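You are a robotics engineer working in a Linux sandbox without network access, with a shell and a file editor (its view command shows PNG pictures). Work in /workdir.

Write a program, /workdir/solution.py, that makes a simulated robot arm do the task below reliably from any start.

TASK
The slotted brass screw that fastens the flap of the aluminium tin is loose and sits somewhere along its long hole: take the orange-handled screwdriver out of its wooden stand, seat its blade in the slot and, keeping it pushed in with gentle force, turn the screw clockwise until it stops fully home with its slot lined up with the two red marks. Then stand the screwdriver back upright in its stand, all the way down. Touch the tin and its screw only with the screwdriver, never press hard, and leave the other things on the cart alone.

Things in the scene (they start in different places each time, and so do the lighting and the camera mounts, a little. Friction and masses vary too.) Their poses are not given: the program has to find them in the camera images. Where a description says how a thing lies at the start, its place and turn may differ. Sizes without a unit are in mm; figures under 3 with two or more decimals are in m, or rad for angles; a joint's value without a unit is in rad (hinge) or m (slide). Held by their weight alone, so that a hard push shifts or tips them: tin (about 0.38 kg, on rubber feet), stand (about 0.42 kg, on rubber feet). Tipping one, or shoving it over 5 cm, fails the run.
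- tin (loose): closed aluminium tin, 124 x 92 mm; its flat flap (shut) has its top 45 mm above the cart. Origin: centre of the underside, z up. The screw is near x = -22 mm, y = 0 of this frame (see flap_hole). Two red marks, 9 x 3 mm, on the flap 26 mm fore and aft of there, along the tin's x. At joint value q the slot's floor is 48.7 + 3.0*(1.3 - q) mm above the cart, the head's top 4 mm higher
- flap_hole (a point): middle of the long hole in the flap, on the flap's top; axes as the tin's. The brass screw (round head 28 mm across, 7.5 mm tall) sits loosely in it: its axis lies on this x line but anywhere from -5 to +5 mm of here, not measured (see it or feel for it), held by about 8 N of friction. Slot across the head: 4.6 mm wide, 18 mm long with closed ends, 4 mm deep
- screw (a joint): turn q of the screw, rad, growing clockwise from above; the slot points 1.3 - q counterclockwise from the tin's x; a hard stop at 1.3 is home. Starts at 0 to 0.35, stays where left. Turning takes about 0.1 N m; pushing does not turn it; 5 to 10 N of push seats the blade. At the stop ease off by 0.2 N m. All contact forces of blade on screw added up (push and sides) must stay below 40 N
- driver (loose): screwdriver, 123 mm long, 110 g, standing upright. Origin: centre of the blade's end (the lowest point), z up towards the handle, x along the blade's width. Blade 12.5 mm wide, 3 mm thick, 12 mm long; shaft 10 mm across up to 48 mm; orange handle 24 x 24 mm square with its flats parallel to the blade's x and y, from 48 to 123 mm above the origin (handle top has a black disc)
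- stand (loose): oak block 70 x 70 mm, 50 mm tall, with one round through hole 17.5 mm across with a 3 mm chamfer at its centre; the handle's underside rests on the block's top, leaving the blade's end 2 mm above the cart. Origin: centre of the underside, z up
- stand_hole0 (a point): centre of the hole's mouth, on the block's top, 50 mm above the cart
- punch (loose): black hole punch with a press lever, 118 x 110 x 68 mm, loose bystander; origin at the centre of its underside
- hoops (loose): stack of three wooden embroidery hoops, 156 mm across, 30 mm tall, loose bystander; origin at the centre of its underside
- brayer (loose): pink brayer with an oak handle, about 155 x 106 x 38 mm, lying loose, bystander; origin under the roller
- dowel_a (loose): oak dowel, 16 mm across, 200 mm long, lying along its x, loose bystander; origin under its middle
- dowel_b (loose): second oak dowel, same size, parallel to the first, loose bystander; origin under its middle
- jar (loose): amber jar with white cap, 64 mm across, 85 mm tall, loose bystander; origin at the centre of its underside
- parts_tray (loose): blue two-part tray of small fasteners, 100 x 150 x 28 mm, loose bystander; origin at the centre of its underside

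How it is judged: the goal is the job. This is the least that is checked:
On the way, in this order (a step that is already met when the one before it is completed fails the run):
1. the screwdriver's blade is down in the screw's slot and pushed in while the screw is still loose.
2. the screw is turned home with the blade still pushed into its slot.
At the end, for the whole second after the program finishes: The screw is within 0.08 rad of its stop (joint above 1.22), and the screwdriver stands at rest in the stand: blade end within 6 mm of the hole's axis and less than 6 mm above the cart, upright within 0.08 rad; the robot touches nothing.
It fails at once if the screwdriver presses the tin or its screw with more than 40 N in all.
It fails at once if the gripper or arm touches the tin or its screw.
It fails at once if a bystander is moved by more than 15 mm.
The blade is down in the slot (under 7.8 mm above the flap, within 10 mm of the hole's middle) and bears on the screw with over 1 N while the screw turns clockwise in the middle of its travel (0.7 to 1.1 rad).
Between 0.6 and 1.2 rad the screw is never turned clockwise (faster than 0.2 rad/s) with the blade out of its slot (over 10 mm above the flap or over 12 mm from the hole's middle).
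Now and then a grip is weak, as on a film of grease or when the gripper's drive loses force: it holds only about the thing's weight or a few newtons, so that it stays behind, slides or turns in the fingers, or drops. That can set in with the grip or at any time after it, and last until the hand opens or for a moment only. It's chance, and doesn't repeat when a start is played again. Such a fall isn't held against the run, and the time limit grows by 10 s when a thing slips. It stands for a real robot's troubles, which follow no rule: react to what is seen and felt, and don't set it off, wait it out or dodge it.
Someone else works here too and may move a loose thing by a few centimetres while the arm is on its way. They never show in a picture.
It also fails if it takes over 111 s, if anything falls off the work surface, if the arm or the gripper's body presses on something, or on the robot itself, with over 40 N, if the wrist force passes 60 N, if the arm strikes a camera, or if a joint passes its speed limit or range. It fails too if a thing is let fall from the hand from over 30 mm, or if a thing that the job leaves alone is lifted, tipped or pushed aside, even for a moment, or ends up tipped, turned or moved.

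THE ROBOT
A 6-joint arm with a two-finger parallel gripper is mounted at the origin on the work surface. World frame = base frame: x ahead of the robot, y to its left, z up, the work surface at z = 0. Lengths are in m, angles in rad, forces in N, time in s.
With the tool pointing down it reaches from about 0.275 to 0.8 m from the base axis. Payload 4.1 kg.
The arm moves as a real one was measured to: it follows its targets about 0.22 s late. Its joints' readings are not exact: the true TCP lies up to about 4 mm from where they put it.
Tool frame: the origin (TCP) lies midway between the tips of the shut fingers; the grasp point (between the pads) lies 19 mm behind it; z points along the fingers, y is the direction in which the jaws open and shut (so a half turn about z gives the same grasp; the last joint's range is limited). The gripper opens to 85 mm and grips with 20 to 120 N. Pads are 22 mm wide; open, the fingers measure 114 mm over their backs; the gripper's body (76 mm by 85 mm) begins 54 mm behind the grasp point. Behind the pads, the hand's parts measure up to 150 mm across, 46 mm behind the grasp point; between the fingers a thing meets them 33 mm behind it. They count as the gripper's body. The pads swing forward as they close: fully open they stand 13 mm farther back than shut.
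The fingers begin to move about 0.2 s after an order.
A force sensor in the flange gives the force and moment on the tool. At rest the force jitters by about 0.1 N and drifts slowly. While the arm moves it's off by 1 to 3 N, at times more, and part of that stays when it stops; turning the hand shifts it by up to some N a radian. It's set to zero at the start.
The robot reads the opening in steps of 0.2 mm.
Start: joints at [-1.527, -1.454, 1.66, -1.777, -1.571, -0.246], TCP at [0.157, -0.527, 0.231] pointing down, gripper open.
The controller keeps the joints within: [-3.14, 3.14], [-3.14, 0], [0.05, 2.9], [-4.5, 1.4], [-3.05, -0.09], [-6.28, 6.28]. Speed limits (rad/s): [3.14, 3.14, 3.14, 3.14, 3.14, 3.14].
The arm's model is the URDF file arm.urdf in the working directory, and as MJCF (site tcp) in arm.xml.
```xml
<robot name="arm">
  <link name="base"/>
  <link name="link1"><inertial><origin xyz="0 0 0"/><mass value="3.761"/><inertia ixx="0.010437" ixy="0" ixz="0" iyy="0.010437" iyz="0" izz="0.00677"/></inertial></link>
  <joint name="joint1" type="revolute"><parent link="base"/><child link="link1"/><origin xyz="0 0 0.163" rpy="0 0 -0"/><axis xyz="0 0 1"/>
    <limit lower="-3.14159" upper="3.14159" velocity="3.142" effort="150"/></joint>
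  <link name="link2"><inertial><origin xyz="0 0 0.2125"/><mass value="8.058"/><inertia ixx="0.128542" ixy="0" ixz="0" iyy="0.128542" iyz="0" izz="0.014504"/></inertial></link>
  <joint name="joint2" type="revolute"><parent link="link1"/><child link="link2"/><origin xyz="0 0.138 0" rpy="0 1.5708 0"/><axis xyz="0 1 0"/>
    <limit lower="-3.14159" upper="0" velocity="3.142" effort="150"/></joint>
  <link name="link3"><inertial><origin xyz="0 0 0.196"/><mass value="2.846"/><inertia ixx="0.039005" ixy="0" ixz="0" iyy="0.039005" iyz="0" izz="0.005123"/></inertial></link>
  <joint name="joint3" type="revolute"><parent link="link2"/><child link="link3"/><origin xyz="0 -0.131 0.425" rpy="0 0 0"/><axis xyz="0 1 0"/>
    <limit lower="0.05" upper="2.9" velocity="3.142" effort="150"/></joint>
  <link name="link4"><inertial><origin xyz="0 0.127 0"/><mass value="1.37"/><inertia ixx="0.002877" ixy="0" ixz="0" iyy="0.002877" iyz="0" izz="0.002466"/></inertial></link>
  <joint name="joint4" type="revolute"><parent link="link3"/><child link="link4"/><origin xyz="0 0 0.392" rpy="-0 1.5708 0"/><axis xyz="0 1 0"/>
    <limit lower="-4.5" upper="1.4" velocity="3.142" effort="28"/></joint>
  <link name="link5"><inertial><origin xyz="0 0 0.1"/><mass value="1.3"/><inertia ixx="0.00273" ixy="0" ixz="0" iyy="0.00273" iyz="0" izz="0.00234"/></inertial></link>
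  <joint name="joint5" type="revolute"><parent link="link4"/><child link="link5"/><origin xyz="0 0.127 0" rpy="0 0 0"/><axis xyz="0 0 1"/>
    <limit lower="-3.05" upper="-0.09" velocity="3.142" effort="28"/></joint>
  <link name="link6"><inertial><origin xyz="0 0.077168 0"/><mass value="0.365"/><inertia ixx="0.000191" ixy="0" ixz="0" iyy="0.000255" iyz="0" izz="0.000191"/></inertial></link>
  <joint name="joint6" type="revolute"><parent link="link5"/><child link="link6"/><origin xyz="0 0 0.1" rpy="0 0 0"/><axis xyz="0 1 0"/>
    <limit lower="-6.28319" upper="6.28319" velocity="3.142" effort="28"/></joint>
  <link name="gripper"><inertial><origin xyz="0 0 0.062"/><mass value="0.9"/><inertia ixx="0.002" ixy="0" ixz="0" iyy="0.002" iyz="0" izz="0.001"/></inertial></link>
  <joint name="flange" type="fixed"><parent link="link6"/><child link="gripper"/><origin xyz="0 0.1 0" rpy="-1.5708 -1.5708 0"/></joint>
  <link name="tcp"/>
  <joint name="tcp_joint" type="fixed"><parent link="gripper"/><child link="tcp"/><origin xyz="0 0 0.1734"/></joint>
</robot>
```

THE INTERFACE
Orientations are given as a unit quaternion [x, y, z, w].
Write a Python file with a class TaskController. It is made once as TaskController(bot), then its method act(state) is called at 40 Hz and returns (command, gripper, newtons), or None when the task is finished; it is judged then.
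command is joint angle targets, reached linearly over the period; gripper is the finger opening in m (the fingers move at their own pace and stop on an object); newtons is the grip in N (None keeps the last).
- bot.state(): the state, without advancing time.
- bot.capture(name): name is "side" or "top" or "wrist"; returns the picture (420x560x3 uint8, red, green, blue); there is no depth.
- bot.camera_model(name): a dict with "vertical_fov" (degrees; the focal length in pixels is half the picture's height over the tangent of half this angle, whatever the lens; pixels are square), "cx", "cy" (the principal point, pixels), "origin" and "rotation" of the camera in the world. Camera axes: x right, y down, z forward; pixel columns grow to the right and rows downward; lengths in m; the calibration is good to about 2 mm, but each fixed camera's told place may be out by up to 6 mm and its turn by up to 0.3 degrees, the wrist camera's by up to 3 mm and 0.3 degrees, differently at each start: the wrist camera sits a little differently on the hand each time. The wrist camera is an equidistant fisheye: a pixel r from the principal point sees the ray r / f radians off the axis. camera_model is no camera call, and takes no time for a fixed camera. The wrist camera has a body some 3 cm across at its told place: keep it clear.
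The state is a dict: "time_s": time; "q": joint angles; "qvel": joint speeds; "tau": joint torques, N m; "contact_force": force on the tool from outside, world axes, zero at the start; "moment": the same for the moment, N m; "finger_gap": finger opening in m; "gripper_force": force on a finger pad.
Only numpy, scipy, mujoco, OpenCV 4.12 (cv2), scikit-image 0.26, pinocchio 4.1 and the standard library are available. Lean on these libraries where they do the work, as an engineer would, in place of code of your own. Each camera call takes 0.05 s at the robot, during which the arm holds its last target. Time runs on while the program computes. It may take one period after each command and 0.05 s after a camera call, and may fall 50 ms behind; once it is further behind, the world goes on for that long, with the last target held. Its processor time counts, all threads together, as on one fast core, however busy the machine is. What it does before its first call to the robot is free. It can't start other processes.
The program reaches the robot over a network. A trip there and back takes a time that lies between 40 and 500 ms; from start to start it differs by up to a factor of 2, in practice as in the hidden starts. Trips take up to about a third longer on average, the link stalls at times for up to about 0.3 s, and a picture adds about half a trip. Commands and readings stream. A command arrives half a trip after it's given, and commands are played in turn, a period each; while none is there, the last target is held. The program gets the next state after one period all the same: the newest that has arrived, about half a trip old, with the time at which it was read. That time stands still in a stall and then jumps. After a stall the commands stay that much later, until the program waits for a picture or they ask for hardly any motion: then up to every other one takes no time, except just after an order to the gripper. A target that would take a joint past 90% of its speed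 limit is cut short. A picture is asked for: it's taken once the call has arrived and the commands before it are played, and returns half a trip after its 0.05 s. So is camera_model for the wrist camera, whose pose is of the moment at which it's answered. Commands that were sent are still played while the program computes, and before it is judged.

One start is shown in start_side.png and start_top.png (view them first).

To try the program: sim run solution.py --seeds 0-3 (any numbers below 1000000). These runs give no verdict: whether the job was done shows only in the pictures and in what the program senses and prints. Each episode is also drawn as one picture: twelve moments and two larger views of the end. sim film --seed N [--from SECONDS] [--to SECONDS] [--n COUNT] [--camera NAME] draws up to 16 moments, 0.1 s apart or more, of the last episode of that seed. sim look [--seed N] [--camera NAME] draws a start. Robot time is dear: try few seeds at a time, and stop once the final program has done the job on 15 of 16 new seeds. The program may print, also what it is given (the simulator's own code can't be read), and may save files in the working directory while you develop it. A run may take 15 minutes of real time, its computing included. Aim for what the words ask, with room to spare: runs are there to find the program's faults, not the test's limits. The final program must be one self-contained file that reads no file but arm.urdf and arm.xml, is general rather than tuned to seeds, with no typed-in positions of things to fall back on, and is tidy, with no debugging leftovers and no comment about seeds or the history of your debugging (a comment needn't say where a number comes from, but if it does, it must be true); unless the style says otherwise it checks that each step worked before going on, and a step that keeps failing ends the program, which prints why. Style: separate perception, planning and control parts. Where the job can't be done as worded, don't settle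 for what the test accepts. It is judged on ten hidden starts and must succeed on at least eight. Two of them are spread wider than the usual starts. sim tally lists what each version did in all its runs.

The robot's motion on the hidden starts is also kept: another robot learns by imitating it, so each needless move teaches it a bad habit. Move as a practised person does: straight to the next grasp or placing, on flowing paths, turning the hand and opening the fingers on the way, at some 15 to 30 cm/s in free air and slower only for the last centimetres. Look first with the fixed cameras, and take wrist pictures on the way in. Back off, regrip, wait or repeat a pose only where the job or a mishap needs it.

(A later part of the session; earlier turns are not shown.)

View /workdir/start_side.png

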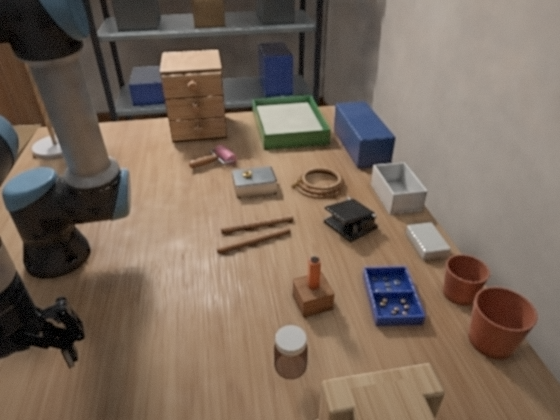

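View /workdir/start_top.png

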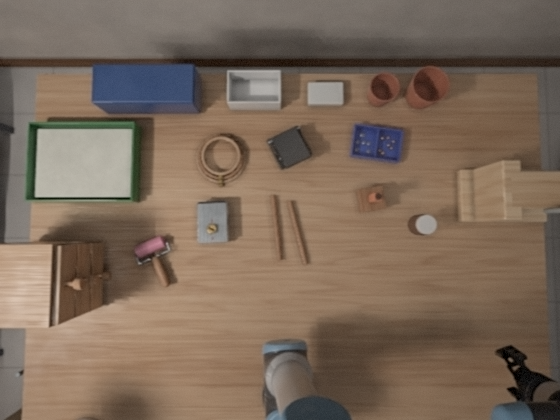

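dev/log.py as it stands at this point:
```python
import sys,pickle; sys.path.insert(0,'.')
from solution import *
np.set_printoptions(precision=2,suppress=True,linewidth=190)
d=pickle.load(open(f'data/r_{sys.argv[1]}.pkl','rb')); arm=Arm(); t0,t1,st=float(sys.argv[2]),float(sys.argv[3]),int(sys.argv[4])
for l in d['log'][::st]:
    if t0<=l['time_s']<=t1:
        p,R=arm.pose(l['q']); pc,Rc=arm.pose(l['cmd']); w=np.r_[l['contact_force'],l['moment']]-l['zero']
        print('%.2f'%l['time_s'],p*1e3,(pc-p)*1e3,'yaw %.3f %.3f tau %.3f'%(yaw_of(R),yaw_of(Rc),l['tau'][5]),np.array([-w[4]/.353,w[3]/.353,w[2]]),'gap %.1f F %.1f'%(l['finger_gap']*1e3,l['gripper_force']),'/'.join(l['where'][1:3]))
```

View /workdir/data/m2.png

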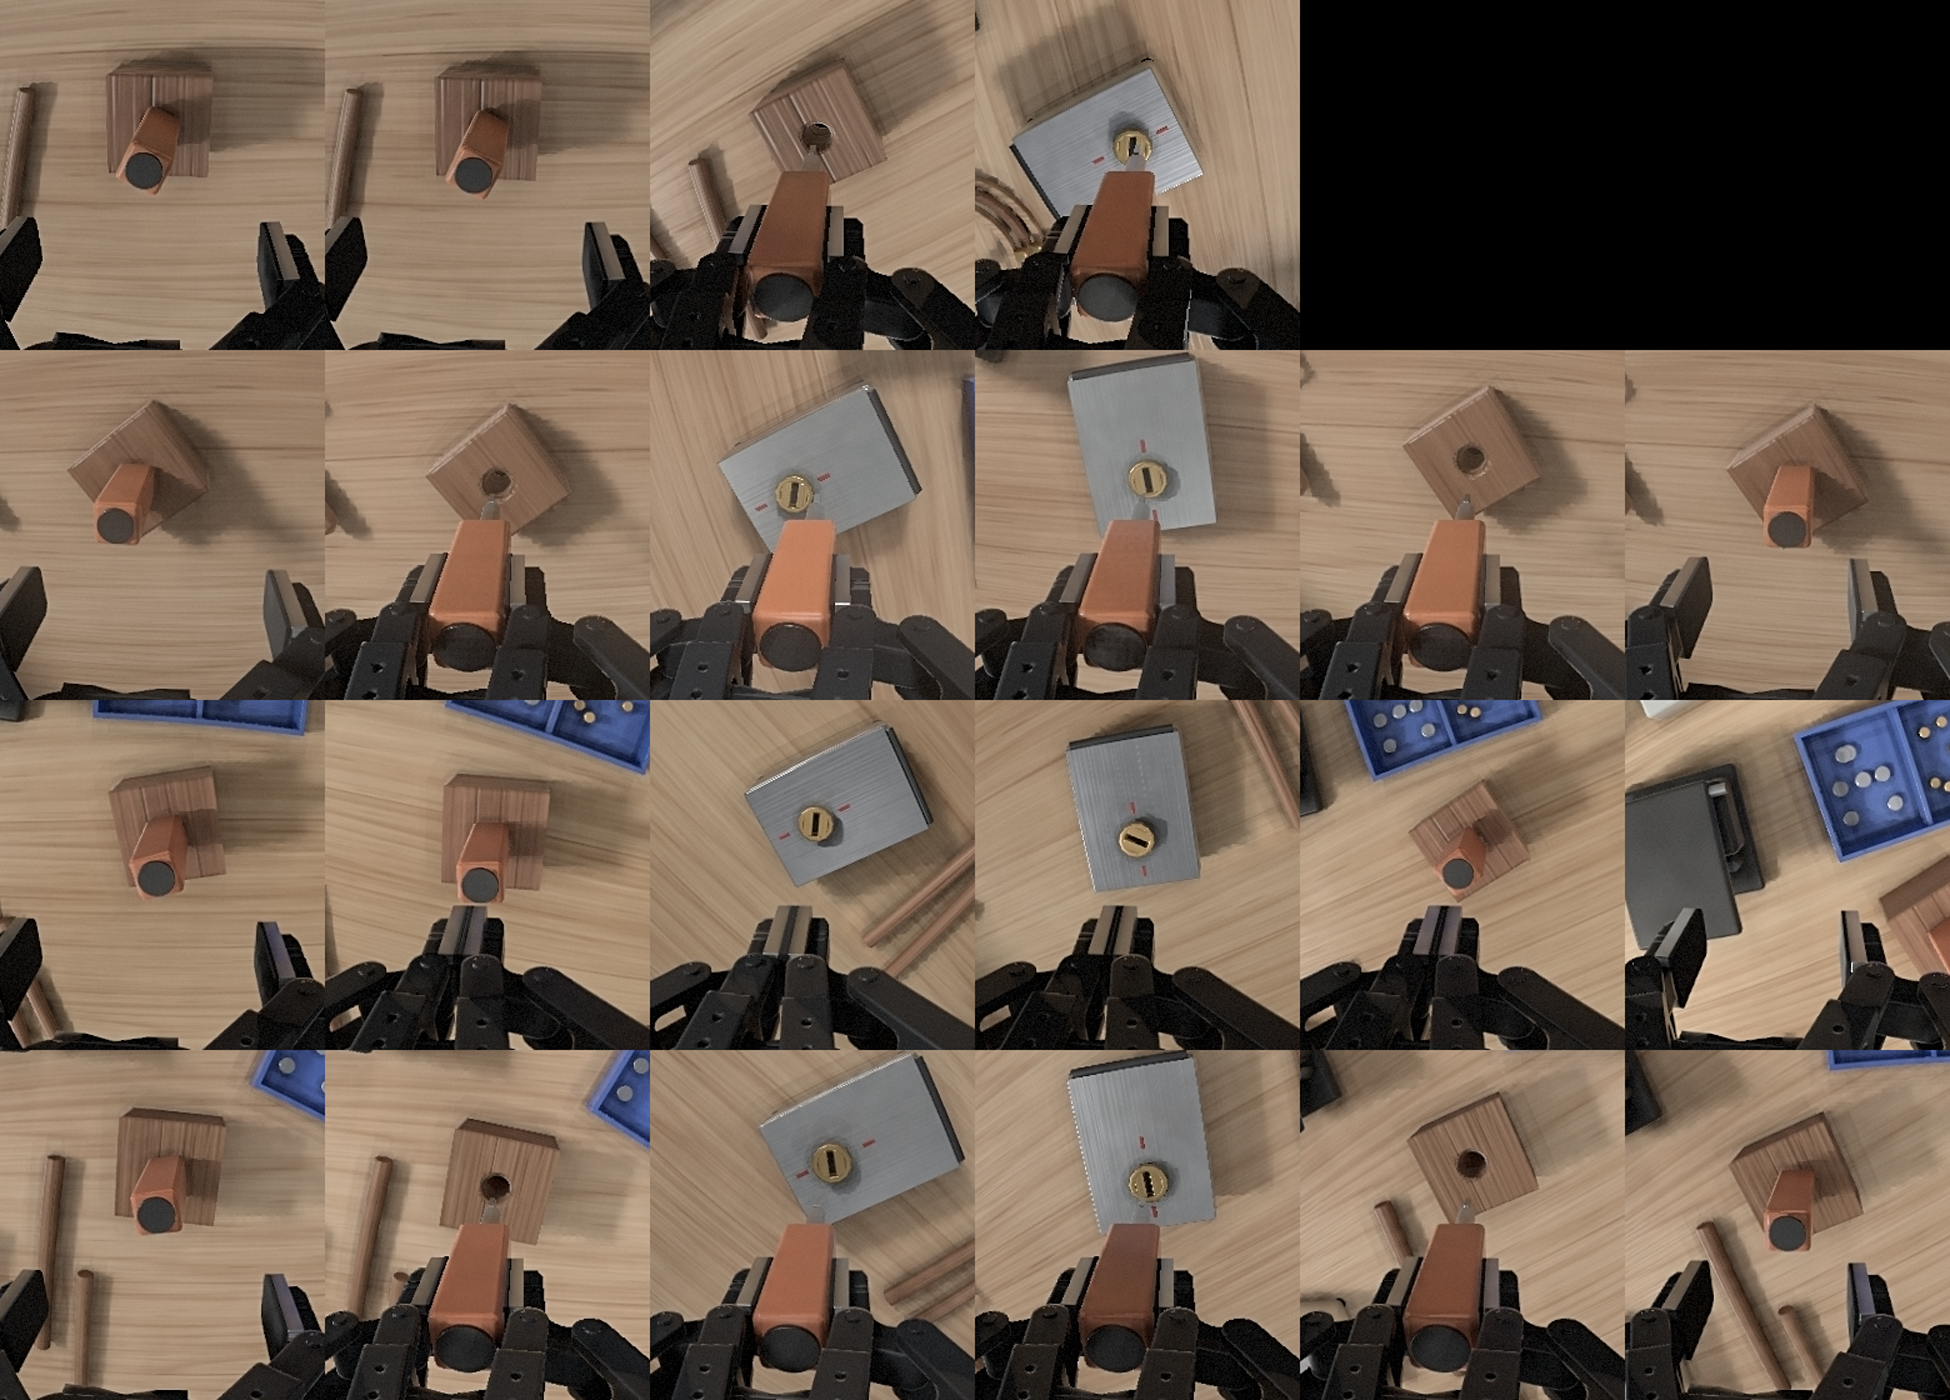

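```bash
cd /workdir; python3 dev/log.py 4bf7 6.0 9.8 3;echo; python3 dev/log.py ab4e 5 8.5 3; echo;  python3 dev/log.py ab4e 29.5 34 4
```

```text
6.01 [ 648.97 -202.     85.4 ] [ 0.03  0.   -3.4 ] yaw 0.234 0.236 tau 0.028 [-0.05  0.1  -0.11] gap 55.0 F 0.0 take_driver/wait
6.08 [ 648.96 -201.99   83.89] [ 0.04 -0.01 -1.89] yaw 0.235 0.236 tau 0.018 [-0.04  0.09  0.11] gap 55.0 F 0.0 take_driver/wait
6.16 [ 648.98 -202.     82.91] [ 0.02 -0.   -0.91] yaw 0.235 0.236 tau 0.011 [-0.03  0.09 -0.02] gap 50.3 F 0.0 take_driver/wait
6.22 [ 648.99 -202.     82.5 ] [ 0.01  0.   -0.5 ] yaw 0.235 0.236 tau 0.001 [-0.03  0.08  0.13] gap 40.5 F 0.0 take_driver/wait
6.29 [ 648.99 -202.     82.27] [ 0.01  0.   -0.27] yaw 0.235 0.236 tau -0.004 [-0.03  0.1   0.13] gap 30.5 F 0.0 take_driver/wait
6.37 [ 649.1  -202.09   82.34] [-0.1   0.09 -0.23] yaw 0.236 0.236 tau -0.002 [-0.1  -0.13  1.76] gap 23.4 F 58.5 take_driver/move
6.46 [ 649.1  -202.09   82.31] [-0.1   0.09  1.34] yaw 0.236 0.236 tau -0.001 [-0.4   0.01  2.99] gap 23.4 F 58.7 take_driver/move
6.53 [ 649.11 -202.09   82.31] [-0.11  0.09  5.85] yaw 0.236 0.236 tau -0.006 [-0.01 -0.12  2.1 ] gap 23.4 F 59.0 take_driver/move
6.58 [ 649.11 -202.1    82.29] [-0.11  0.1  14.1 ] yaw 0.236 0.236 tau -0.004 [-0.26 -0.07  2.65] gap 23.4 F 59.2 take_driver/move
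6.68 [ 649.07 -202.09   82.16] [-0.07  0.09 26.13] yaw 0.236 0.236 tau 0.003 [ 0.14 -0.4   0.83] gap 23.9 F 5.8 take_driver/move
6.73 [ 649.05 -202.09   82.16] [-0.05  0.09 40.88] yaw 0.236 0.236 tau 0.006 [ 0.23 -0.44  0.46] gap 23.9 F 5.1 take_driver/move
6.83 [ 648.92 -202.     82.8 ] [ 0.08 -0.   56.16] yaw 0.236 0.236 tau -0.000 [ 0.04 -0.1  -0.8 ] gap 23.9 F 5.0 take_driver/move
6.91 [ 648.88 -201.97   85.07] [ 0.12 -0.03 68.64] yaw 0.236 0.236 tau 0.002 [ 0.04 -0.11 -1.11] gap 23.9 F 5.0 take_driver/move
6.94 [ 648.87 -201.97   86.82] [ 0.13 -0.03 78.79] yaw 0.236 0.236 tau 0.001 [ 0.07 -0.11 -1.27] gap 23.9 F 5.0 take_driver/move
7.06 [ 648.93 -202.01   97.52] [ 0.07  0.01 76.33] yaw 0.236 0.236 tau -0.002 [ 0.06 -0.06 -1.83] gap 23.9 F 3.8 take_driver/move
7.13 [ 649.05 -202.06  108.19] [-0.05  0.06 70.16] yaw 0.236 0.236 tau 0.000 [-0.    0.09 -1.59] gap 23.9 F 2.6 take_driver/move
7.20 [ 649.21 -202.12  119.57] [-0.21  0.12 60.32] yaw 0.236 0.236 tau 0.007 [-0.    0.18 -1.77] gap 23.9 F 4.2 take_driver/move
7.28 [ 649.4  -202.21  134.86] [-0.4   0.22 45.14] yaw 0.236 0.236 tau 0.002 [-0.    0.12 -0.39] gap 17.0 F 0.0 drive_screw/move
7.72 [ 649.12 -202.06  177.98] [-0.67  0.89  2.08] yaw 0.236 0.240 tau -0.001 [-0.02  0.15 -0.23] gap 0.0 F 0.0 drive_screw/move
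7.80 [ 649.07 -202.03  178.96] [-2.82  4.13  1.36] yaw 0.236 0.249 tau -0.000 [-0.02  0.18 -0.53] gap 0.0 F 0.0 drive_screw/move
7.85 [ 649.04 -202.02  179.33] [-7.36 10.91  1.51] yaw 0.236 0.264 tau 0.001 [ 0.01  0.19 -0.51] gap 0.0 F 0.0 drive_screw/move
7.95 [ 649.01 -202.01  179.73] [-14.5   21.56   1.94] yaw 0.236 0.284 tau -0.034 [ 0.04  0.12 -0.46] gap 0.0 F 0.0 drive_screw/move
8.02 [ 648.88 -201.83  179.86] [-23.89  35.57   2.91] yaw 0.237 0.307 tau -0.069 [ 0.03  0.08 -0.6 ] gap 0.0 F 0.0 drive_screw/move
8.10 [ 648.01 -200.64  179.95] [-34.2   51.02   4.1 ] yaw 0.241 0.335 tau -0.086 [ 0.11  0.02 -0.35] gap 0.0 F 0.0 drive_screw/move
8.17 [ 646.31 -198.11  180.16] [-44.23  65.93   5.24] yaw 0.247 0.365 tau -0.068 [ 0.14 -0.12  0.29] gap 0.0 F 0.0 drive_screw/move
8.25 [ 642.41 -192.22  180.66] [-52.05  77.5    6.1 ] yaw 0.260 0.398 tau -0.032 [ 0.09 -0.07  0.32] gap 0.0 F 0.0 drive_screw/move
8.32 [ 637.28 -184.47  181.31] [-58.65  87.21   6.8 ] yaw 0.275 0.433 tau -0.040 [ 0.17 -0.13  0.39] gap 0.0 F 0.0 drive_screw/move
8.38 [ 631.91 -176.31  182.01] [-65.01  96.51   7.46] yaw 0.289 0.469 tau -0.040 [ 0.16 -0.08 -0.28] gap 0.0 F 0.0 drive_screw/move
8.47 [ 621.29 -160.06  183.44] [-66.12  97.72   7.37] yaw 0.317 0.506 tau -0.051 [ 0.03 -0.02  0.31] gap 0.0 F 0.0 drive_screw/move
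8.53 [ 613.53 -148.21  184.48] [-70.08 103.32   7.68] yaw 0.337 0.544 tau -0.043 [ 0.07  0.03 -0.17] gap 0.0 F 0.0 drive_screw/move
8.62 [ 600.4  -128.28  186.18] [-68.68 100.85   7.33] yaw 0.373 0.582 tau -0.031 [-0.01  0.13  0.77] gap 0.0 F 0.0 drive_screw/move
8.70 [ 589.16 -111.34  187.58] [-69.18 101.36   7.29] yaw 0.406 0.619 tau -0.020 [-0.    0.13  0.22] gap 0.0 F 0.0 drive_screw/move
8.78 [577.7  -94.1  188.95] [-69.44 101.58   7.27] yaw 0.440 0.656 tau -0.002 [ 0.    0.2  -1.16] gap 0.0 F 0.0 drive_screw/move
8.83 [568.69 -80.61 190.  ] [-72.16 105.54   7.57] yaw 0.468 0.690 tau 0.015 [-0.02  0.17 -0.89] gap 0.0 F 0.0 drive_screw/move
8.90 [558.34 -65.11 191.2 ] [-73.54 107.51   7.73] yaw 0.500 0.723 tau 0.032 [-0.03  0.16 -0.5 ] gap 0.0 F 0.0 drive_screw/move
8.99 [544.06 -43.77 192.83] [-70.91 103.52   7.44] yaw 0.545 0.752 tau 0.055 [-0.    0.21 -0.01] gap 0.0 F 0.0 drive_screw/move
9.06 [533.65 -28.23 194.01] [-71.24 103.95   7.5 ] yaw 0.578 0.779 tau 0.080 [-0.03  0.18 -0.57] gap 0.0 F 0.0 drive_screw/move
9.14 [520.64  -8.79 195.47] [-67.03  97.61   7.05] yaw 0.619 0.802 tau 0.096 [-0.02  0.17  0.56] gap 0.0 F 0.0 drive_screw/move
9.21 [510.23   6.76 196.64] [-62.92  91.44   6.6 ] yaw 0.650 0.821 tau 0.119 [-0.01  0.23 -0.42] gap 0.0 F 0.0 drive_screw/move
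9.28 [498.51  24.25 197.95] [-54.93  79.5    5.72] yaw 0.684 0.835 tau 0.129 [-0.01  0.25 -0.81] gap 0.0 F 0.0 drive_screw/move
9.37 [485.65  43.42 199.39] [-43.61  62.63   4.46] yaw 0.720 0.844 tau 0.032 [-0.11  0.31 -0.39] gap 0.0 F 0.0 drive_screw/move
9.43 [477.03  56.2  200.35] [-35.23  50.2    3.53] yaw 0.743 0.847 tau 0.048 [-0.12  0.34  0.08] gap 0.0 F 0.0 drive_screw/move
9.53 [463.86  75.47 201.77] [-22.06  30.93   2.11] yaw 0.777 0.847 tau -0.038 [-0.17  0.44  0.11] gap 0.0 F 0.0 drive_screw/look
9.60 [456.01  86.74 202.6 ] [-14.21  19.66   1.28] yaw 0.799 0.847 tau -0.064 [-0.16  0.48 -0.03] gap 0.0 F 0.0 drive_screw/look
9.68 [450.25  94.88 203.19] [-8.45 11.52  0.7 ] yaw 0.817 0.847 tau -0.060 [-0.19  0.46 -0.17] gap 0.0 F 0.0 drive_screw/look
9.74 [446.88  99.62 203.57] [-5.08  6.78  0.31] yaw 0.828 0.847 tau 0.001 [-0.11  0.43  0.12] gap 0.0 F 0.0 drive_screw/look

5.00 [479.52 184.85 170.58] [ 2.48  6.16 -0.58] yaw -0.009 -0.000 tau -0.046 [ 0.18  0.17 -0.54] gap 85.0 F 0.0 take_driver/move
5.47 [481.96 190.91 170.  ] [ 0.08  0.58 -0.41] yaw -0.000 -0.001 tau -0.002 [ 0.11 -0.07 -0.39] gap 85.0 F 0.0 take_driver/move
5.55 [481.98 190.95 170.  ] [ 0.21  2.36 -2.12] yaw -0.000 -0.003 tau -0.002 [ 0.1  -0.02 -0.21] gap 85.0 F 0.0 take_driver/move
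5.62 [481.99 190.98 170.  ] [ 0.49  5.73 -5.91] yaw -0.000 -0.006 tau 0.001 [ 0.09 -0.03 -0.06] gap 85.0 F 0.0 take_driver/move
5.70 [481.99 190.99 170.  ] [  0.85  10.08 -12.38] yaw -0.000 -0.010 tau 0.002 [ 0.09 -0.04 -0.27] gap 85.0 F 0.0 take_driver/move
5.74 [482. 191. 170.] [  1.21  14.4  -21.47] yaw -0.000 -0.014 tau 0.011 [ 0.11 -0.05 -0.25] gap 85.0 F 0.0 take_driver/move
5.83 [482.03 191.15 169.89] [  1.48  17.74 -32.03] yaw -0.000 -0.018 tau 0.061 [ 0.09 -0.09 -0.34] gap 85.0 F 0.0 take_driver/move
5.92 [482.13 191.92 169.2 ] [  1.58  19.44 -42.43] yaw -0.001 -0.021 tau 0.098 [ 0.11 -0.09 -0.19] gap 76.0 F 0.0 take_driver/move
5.97 [482.24 192.92 168.19] [  1.61  20.11 -52.65] yaw -0.003 -0.024 tau 0.103 [ 0.08 -0.14 -0.  ] gap 69.2 F 0.0 take_driver/move
6.08 [482.65 196.67 163.42] [  1.29  17.39 -58.85] yaw -0.006 -0.026 tau 0.063 [ 0.07 -0.08  0.25] gap 55.4 F 0.0 take_driver/move
6.14 [482.94 199.73 158.35] [  1.04  14.83 -63.18] yaw -0.009 -0.026 tau 0.026 [ 0.09 -0.06  0.35] gap 55.0 F 0.0 take_driver/move
6.22 [483.38 203.69 149.82] [  0.62  11.06 -61.59] yaw -0.013 -0.026 tau -0.033 [0.06 0.01 0.62] gap 55.0 F 0.0 take_driver/move
6.30 [483.66 206.88 140.63] [  0.34   7.92 -56.59] yaw -0.016 -0.026 tau -0.057 [0.08 0.02 0.26] gap 55.0 F 0.0 take_driver/move
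6.37 [483.88 209.2  131.96] [  0.12   5.6  -49.69] yaw -0.019 -0.026 tau -0.064 [0.08 0.   0.03] gap 55.0 F 0.0 take_driver/move
6.44 [484.07 211.23 121.75] [ -0.07   3.57 -39.75] yaw -0.022 -0.026 tau -0.068 [ 0.1   0.02 -0.27] gap 55.0 F 0.0 take_driver/move
6.52 [484.15 212.67 111.6 ] [ -0.15   2.13 -29.6 ] yaw -0.023 -0.026 tau -0.061 [ 0.1   0.03 -0.25] gap 55.0 F 0.0 take_driver/wait
6.59 [484.15 213.59 102.4 ] [ -0.15   1.21 -20.4 ] yaw -0.025 -0.026 tau -0.046 [ 0.1  -0.02 -0.19] gap 55.0 F 0.0 take_driver/wait
6.67 [484.08 214.18  94.18] [ -0.08   0.62 -12.18] yaw -0.025 -0.026 tau -0.024 [ 0.09 -0.02 -0.49] gap 55.0 F 0.0 take_driver/wait
6.75 [484.01 214.47  89.02] [-0.01  0.33 -7.02] yaw -0.026 -0.026 tau -0.009 [ 0.08 -0.02 -0.85] gap 55.0 F 0.0 take_driver/wait
6.81 [484.05 214.6   86.44] [-0.05  0.2  -4.44] yaw -0.026 -0.026 tau -0.015 [ 0.08 -0.02  0.14] gap 55.0 F 0.0 take_driver/wait
6.89 [483.97 214.7   84.14] [ 0.03  0.1  -2.14] yaw -0.026 -0.026 tau -0.007 [ 0.08  0.01 -0.17] gap 55.0 F 0.0 take_driver/wait
6.97 [483.98 214.75  83.02] [ 0.02  0.05 -1.02] yaw -0.026 -0.026 tau -0.005 [ 0.07 -0.03  0.28] gap 55.0 F 0.0 take_driver/wait
7.05 [483.99 214.77  82.53] [ 0.01  0.03 -0.53] yaw -0.026 -0.026 tau 0.002 [ 0.11 -0.    0.1 ] gap 49.2 F 0.0 take_driver/wait
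7.12 [483.99 214.79  82.27] [ 0.01  0.01 -0.27] yaw -0.026 -0.026 tau -0.003 [ 0.08 -0.03 -0.06] gap 38.1 F 0.0 take_driver/wait
7.19 [484.   214.79  82.15] [ 0.    0.01 -0.15] yaw -0.026 -0.026 tau -0.001 [ 0.11 -0.04  0.01] gap 27.9 F 0.0 take_driver/wait
7.28 [484.07 214.82  82.21] [-0.07 -0.02  0.16] yaw -0.026 -0.026 tau -0.001 [-0.7  -0.18  2.9 ] gap 23.4 F 58.5 take_driver/move
7.35 [484.07 214.82  82.2 ] [-0.07 -0.02  2.56] yaw -0.026 -0.026 tau 0.000 [-0.87 -0.19  3.14] gap 23.4 F 58.5 take_driver/move
7.42 [484.07 214.82  82.2 ] [-0.07 -0.02  8.27] yaw -0.026 -0.026 tau 0.004 [-0.93 -0.25  3.18] gap 23.4 F 58.6 take_driver/move
7.50 [484.07 214.83  82.2 ] [-0.07 -0.03 17.77] yaw -0.026 -0.026 tau 0.002 [-0.95 -0.26  3.18] gap 23.4 F 58.6 take_driver/move
7.58 [484.07 214.83  82.2 ] [-0.07 -0.03 30.76] yaw -0.026 -0.026 tau -0.005 [-0.84 -0.2   2.99] gap 23.4 F 58.6 take_driver/move
7.62 [484.04 214.83  82.24] [-0.04 -0.03 46.09] yaw -0.026 -0.026 tau -0.003 [-0.05 -0.01  0.51] gap 23.4 F 58.6 take_driver/move
7.72 [483.87 214.78  83.35] [ 0.13  0.02 60.75] yaw -0.026 -0.026 tau 0.003 [ 0.1  -0.05 -1.56] gap 23.4 F 58.7 take_driver/move
7.77 [483.84 214.77  84.73] [ 0.16  0.03 73.31] yaw -0.026 -0.026 tau -0.000 [ 0.15 -0.05 -1.83] gap 23.4 F 58.7 take_driver/move
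7.88 [483.85 214.77  92.07] [ 0.15  0.03 76.72] yaw -0.026 -0.026 tau -0.002 [ 0.13 -0.07 -2.84] gap 23.4 F 58.7 take_driver/move
7.95 [483.97 214.78 100.8 ] [ 0.03  0.02 74.95] yaw -0.026 -0.026 tau 0.001 [ 0.11 -0.05 -2.38] gap 23.4 F 58.7 take_driver/move
8.02 [484.14 214.82 110.89] [-0.14 -0.02 68.25] yaw -0.026 -0.026 tau -0.003 [ 0.15 -0.08 -2.64] gap 23.4 F 58.7 take_driver/move
8.07 [484.33 214.84 121.04] [-0.33 -0.04 58.95] yaw -0.026 -0.026 tau 0.005 [ 0.12 -0.09 -1.57] gap 23.4 F 58.7 take_driver/move

29.52 [486.68 214.49  86.66] [ 0.07  0.02 -1.07] yaw 0.078 0.078 tau -0.001 [ 0.05 -0.29  0.53] gap 23.4 F 58.9 return_driver/feel_down
29.60 [486.69 214.5   86.33] [ 0.07  0.01 -1.13] yaw 0.078 0.078 tau 0.003 [ 0.07 -0.25  0.87] gap 23.4 F 58.9 return_driver/feel_down
29.72 [486.7  214.5   86.13] [ 0.06  0.01 -1.34] yaw 0.078 0.078 tau -0.002 [ 0.07 -0.27  0.62] gap 23.4 F 58.9 return_driver/feel_down
29.82 [486.7  214.5   85.97] [ 0.05  0.01 -1.58] yaw 0.078 0.078 tau -0.000 [ 0.08 -0.28  0.71] gap 23.4 F 58.9 return_driver/feel_down
29.92 [486.71 214.5   85.72] [ 0.05  0.01 -1.6 ] yaw 0.078 0.078 tau -0.005 [ 0.07 -0.26  0.92] gap 23.4 F 58.9 return_driver/feel_down
30.02 [486.7  214.5   85.37] [ 0.06  0.01 -1.55] yaw 0.078 0.078 tau -0.002 [ 0.08 -0.26  0.61] gap 23.4 F 58.9 return_driver/feel_down
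30.10 [486.7  214.5   85.07] [ 0.06  0.01 -1.6 ] yaw 0.078 0.078 tau -0.001 [ 0.03 -0.29  0.65] gap 23.4 F 58.9 return_driver/feel_down
30.21 [486.7  214.5   84.69] [ 0.06  0.01 -1.6 ] yaw 0.078 0.078 tau 0.003 [ 0.04 -0.3   0.75] gap 23.4 F 58.9 return_driver/feel_down
30.29 [486.7  214.5   84.41] [ 0.05  0.01 -1.6 ] yaw 0.078 0.078 tau -0.002 [ 0.04 -0.28  0.64] gap 23.4 F 58.9 return_driver/feel_down
30.41 [486.7  214.5   84.01] [ 0.06  0.01 -1.6 ] yaw 0.078 0.078 tau 0.001 [ 0.07 -0.26  0.8 ] gap 23.4 F 58.9 return_driver/feel_down
30.50 [486.7  214.5   83.69] [ 0.06  0.01 -1.6 ] yaw 0.078 0.078 tau 0.001 [ 0.06 -0.3   0.79] gap 23.4 F 58.9 return_driver/feel_down
30.61 [486.7  214.5   83.32] [ 0.06  0.01 -1.6 ] yaw 0.078 0.078 tau 0.002 [ 0.07 -0.26  0.71] gap 23.4 F 58.9 return_driver/feel_down
30.70 [486.7  214.5   83.01] [ 0.06  0.01 -1.6 ] yaw 0.078 0.078 tau -0.000 [ 0.05 -0.29  0.64] gap 23.4 F 58.9 return_driver/feel_down
30.82 [486.7  214.5   82.61] [ 0.05  0.01 -1.58] yaw 0.078 0.078 tau -0.002 [ 0.08 -0.26  0.84] gap 23.4 F 58.9 return_driver/feel_down
30.91 [486.72 214.5   82.32] [ 0.04  0.01 -1.54] yaw 0.078 0.078 tau -0.001 [-0.73 -0.49  3.81] gap 23.4 F 59.2 return_driver/wait
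31.01 [486.79 214.51  82.22] [-0.04 -0.01 -1.45] yaw 0.078 0.078 tau -0.015 [-2.98 -1.04  9.43] gap 23.4 F 59.8 return_driver/wait
31.12 [486.87 214.52  82.14] [-0.11 -0.01 -1.37] yaw 0.078 0.078 tau -0.016 [-5.1  -1.61 15.02] gap 23.4 F 60.6 return_driver/wait
31.22 [486.93 214.53  82.07] [-0.18 -0.02 -1.3 ] yaw 0.078 0.078 tau -0.022 [-7.22 -2.17 20.47] gap 23.4 F 61.3 return_driver/wait
31.32 [486.98 214.54  82.03] [-0.22 -0.03 -1.26] yaw 0.078 0.078 tau -0.029 [-8.55 -2.59 24.  ] gap 23.4 F 61.7 return_driver/wait
31.41 [486.88 214.55  81.36] [-0.12 -0.04 -0.59] yaw 0.078 0.078 tau -0.000 [ 0.02 -0.26  1.59] gap 30.5 F 0.0 return_driver/wait
31.52 [486.76 214.51  80.86] [ 0.   -0.    0.28] yaw 0.078 0.078 tau 0.004 [ 0.03 -0.26  2.03] gap 46.6 F 0.0 return_driver/move
31.62 [486.76 214.51  80.8 ] [ 0.   -0.    4.22] yaw 0.078 0.078 tau -0.006 [ 0.02 -0.28  1.93] gap 55.0 F 0.0 return_driver/move
31.69 [486.76 214.51  80.78] [-0.  -0.  14.2] yaw 0.078 0.078 tau -0.001 [ 0.05 -0.25  1.76] gap 55.0 F 0.0 return_driver/move
31.81 [486.76 214.51  80.78] [-0.   -0.   30.19] yaw 0.078 0.078 tau -0.002 [ 0.05 -0.28  1.99] gap 55.0 F 0.0 return_driver/move
31.92 [486.71 214.5   81.08] [ 0.05  0.01 49.21] yaw 0.078 0.078 tau 0.001 [ 0.07 -0.28  1.36] gap 55.0 F 0.0 return_driver/move
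32.02 [486.66 214.49  83.23] [ 0.1   0.02 65.21] yaw 0.078 0.078 tau -0.006 [ 0.08 -0.28  0.22] gap 55.0 F 0.0 return_driver/move
32.12 [486.66 214.48  89.29] [ 0.1   0.03 72.31] yaw 0.078 0.078 tau 0.002 [ 0.05 -0.28 -0.17] gap 55.0 F 0.0 return_driver/move
32.21 [486.78 214.5   99.23] [-0.02  0.01 69.12] yaw 0.078 0.078 tau -0.001 [ 0.09 -0.31  0.12] gap 55.0 F 0.0 return_driver/move
32.32 [487.05 214.55 115.6 ] [-0.3  -0.04 54.39] yaw 0.078 0.078 tau 0.001 [ 0.09 -0.3   0.88] gap 55.0 F 0.0 return_driver/move
32.42 [487.28 214.59 132.44] [-0.52 -0.09 37.56] yaw 0.078 0.078 tau -0.005 [ 0.09 -0.31  0.78] gap 55.0 F 0.0 return_driver/look
32.48 [487.33 214.61 141.68] [-0.58 -0.1  28.32] yaw 0.078 0.078 tau 0.003 [ 0.09 -0.29  1.36] gap 55.0 F 0.0 return_driver/look
32.60 [487.25 214.6  157.11] [-0.5  -0.09 12.89] yaw 0.078 0.078 tau 0.005 [ 0.07 -0.31  1.1 ] gap 55.0 F 0.0 return_driver/look
32.72 [487.06 214.57 164.9 ] [-0.3  -0.06  5.1 ] yaw 0.078 0.078 tau -0.001 [ 0.06 -0.31  1.17] gap 55.0 F 0.0
```

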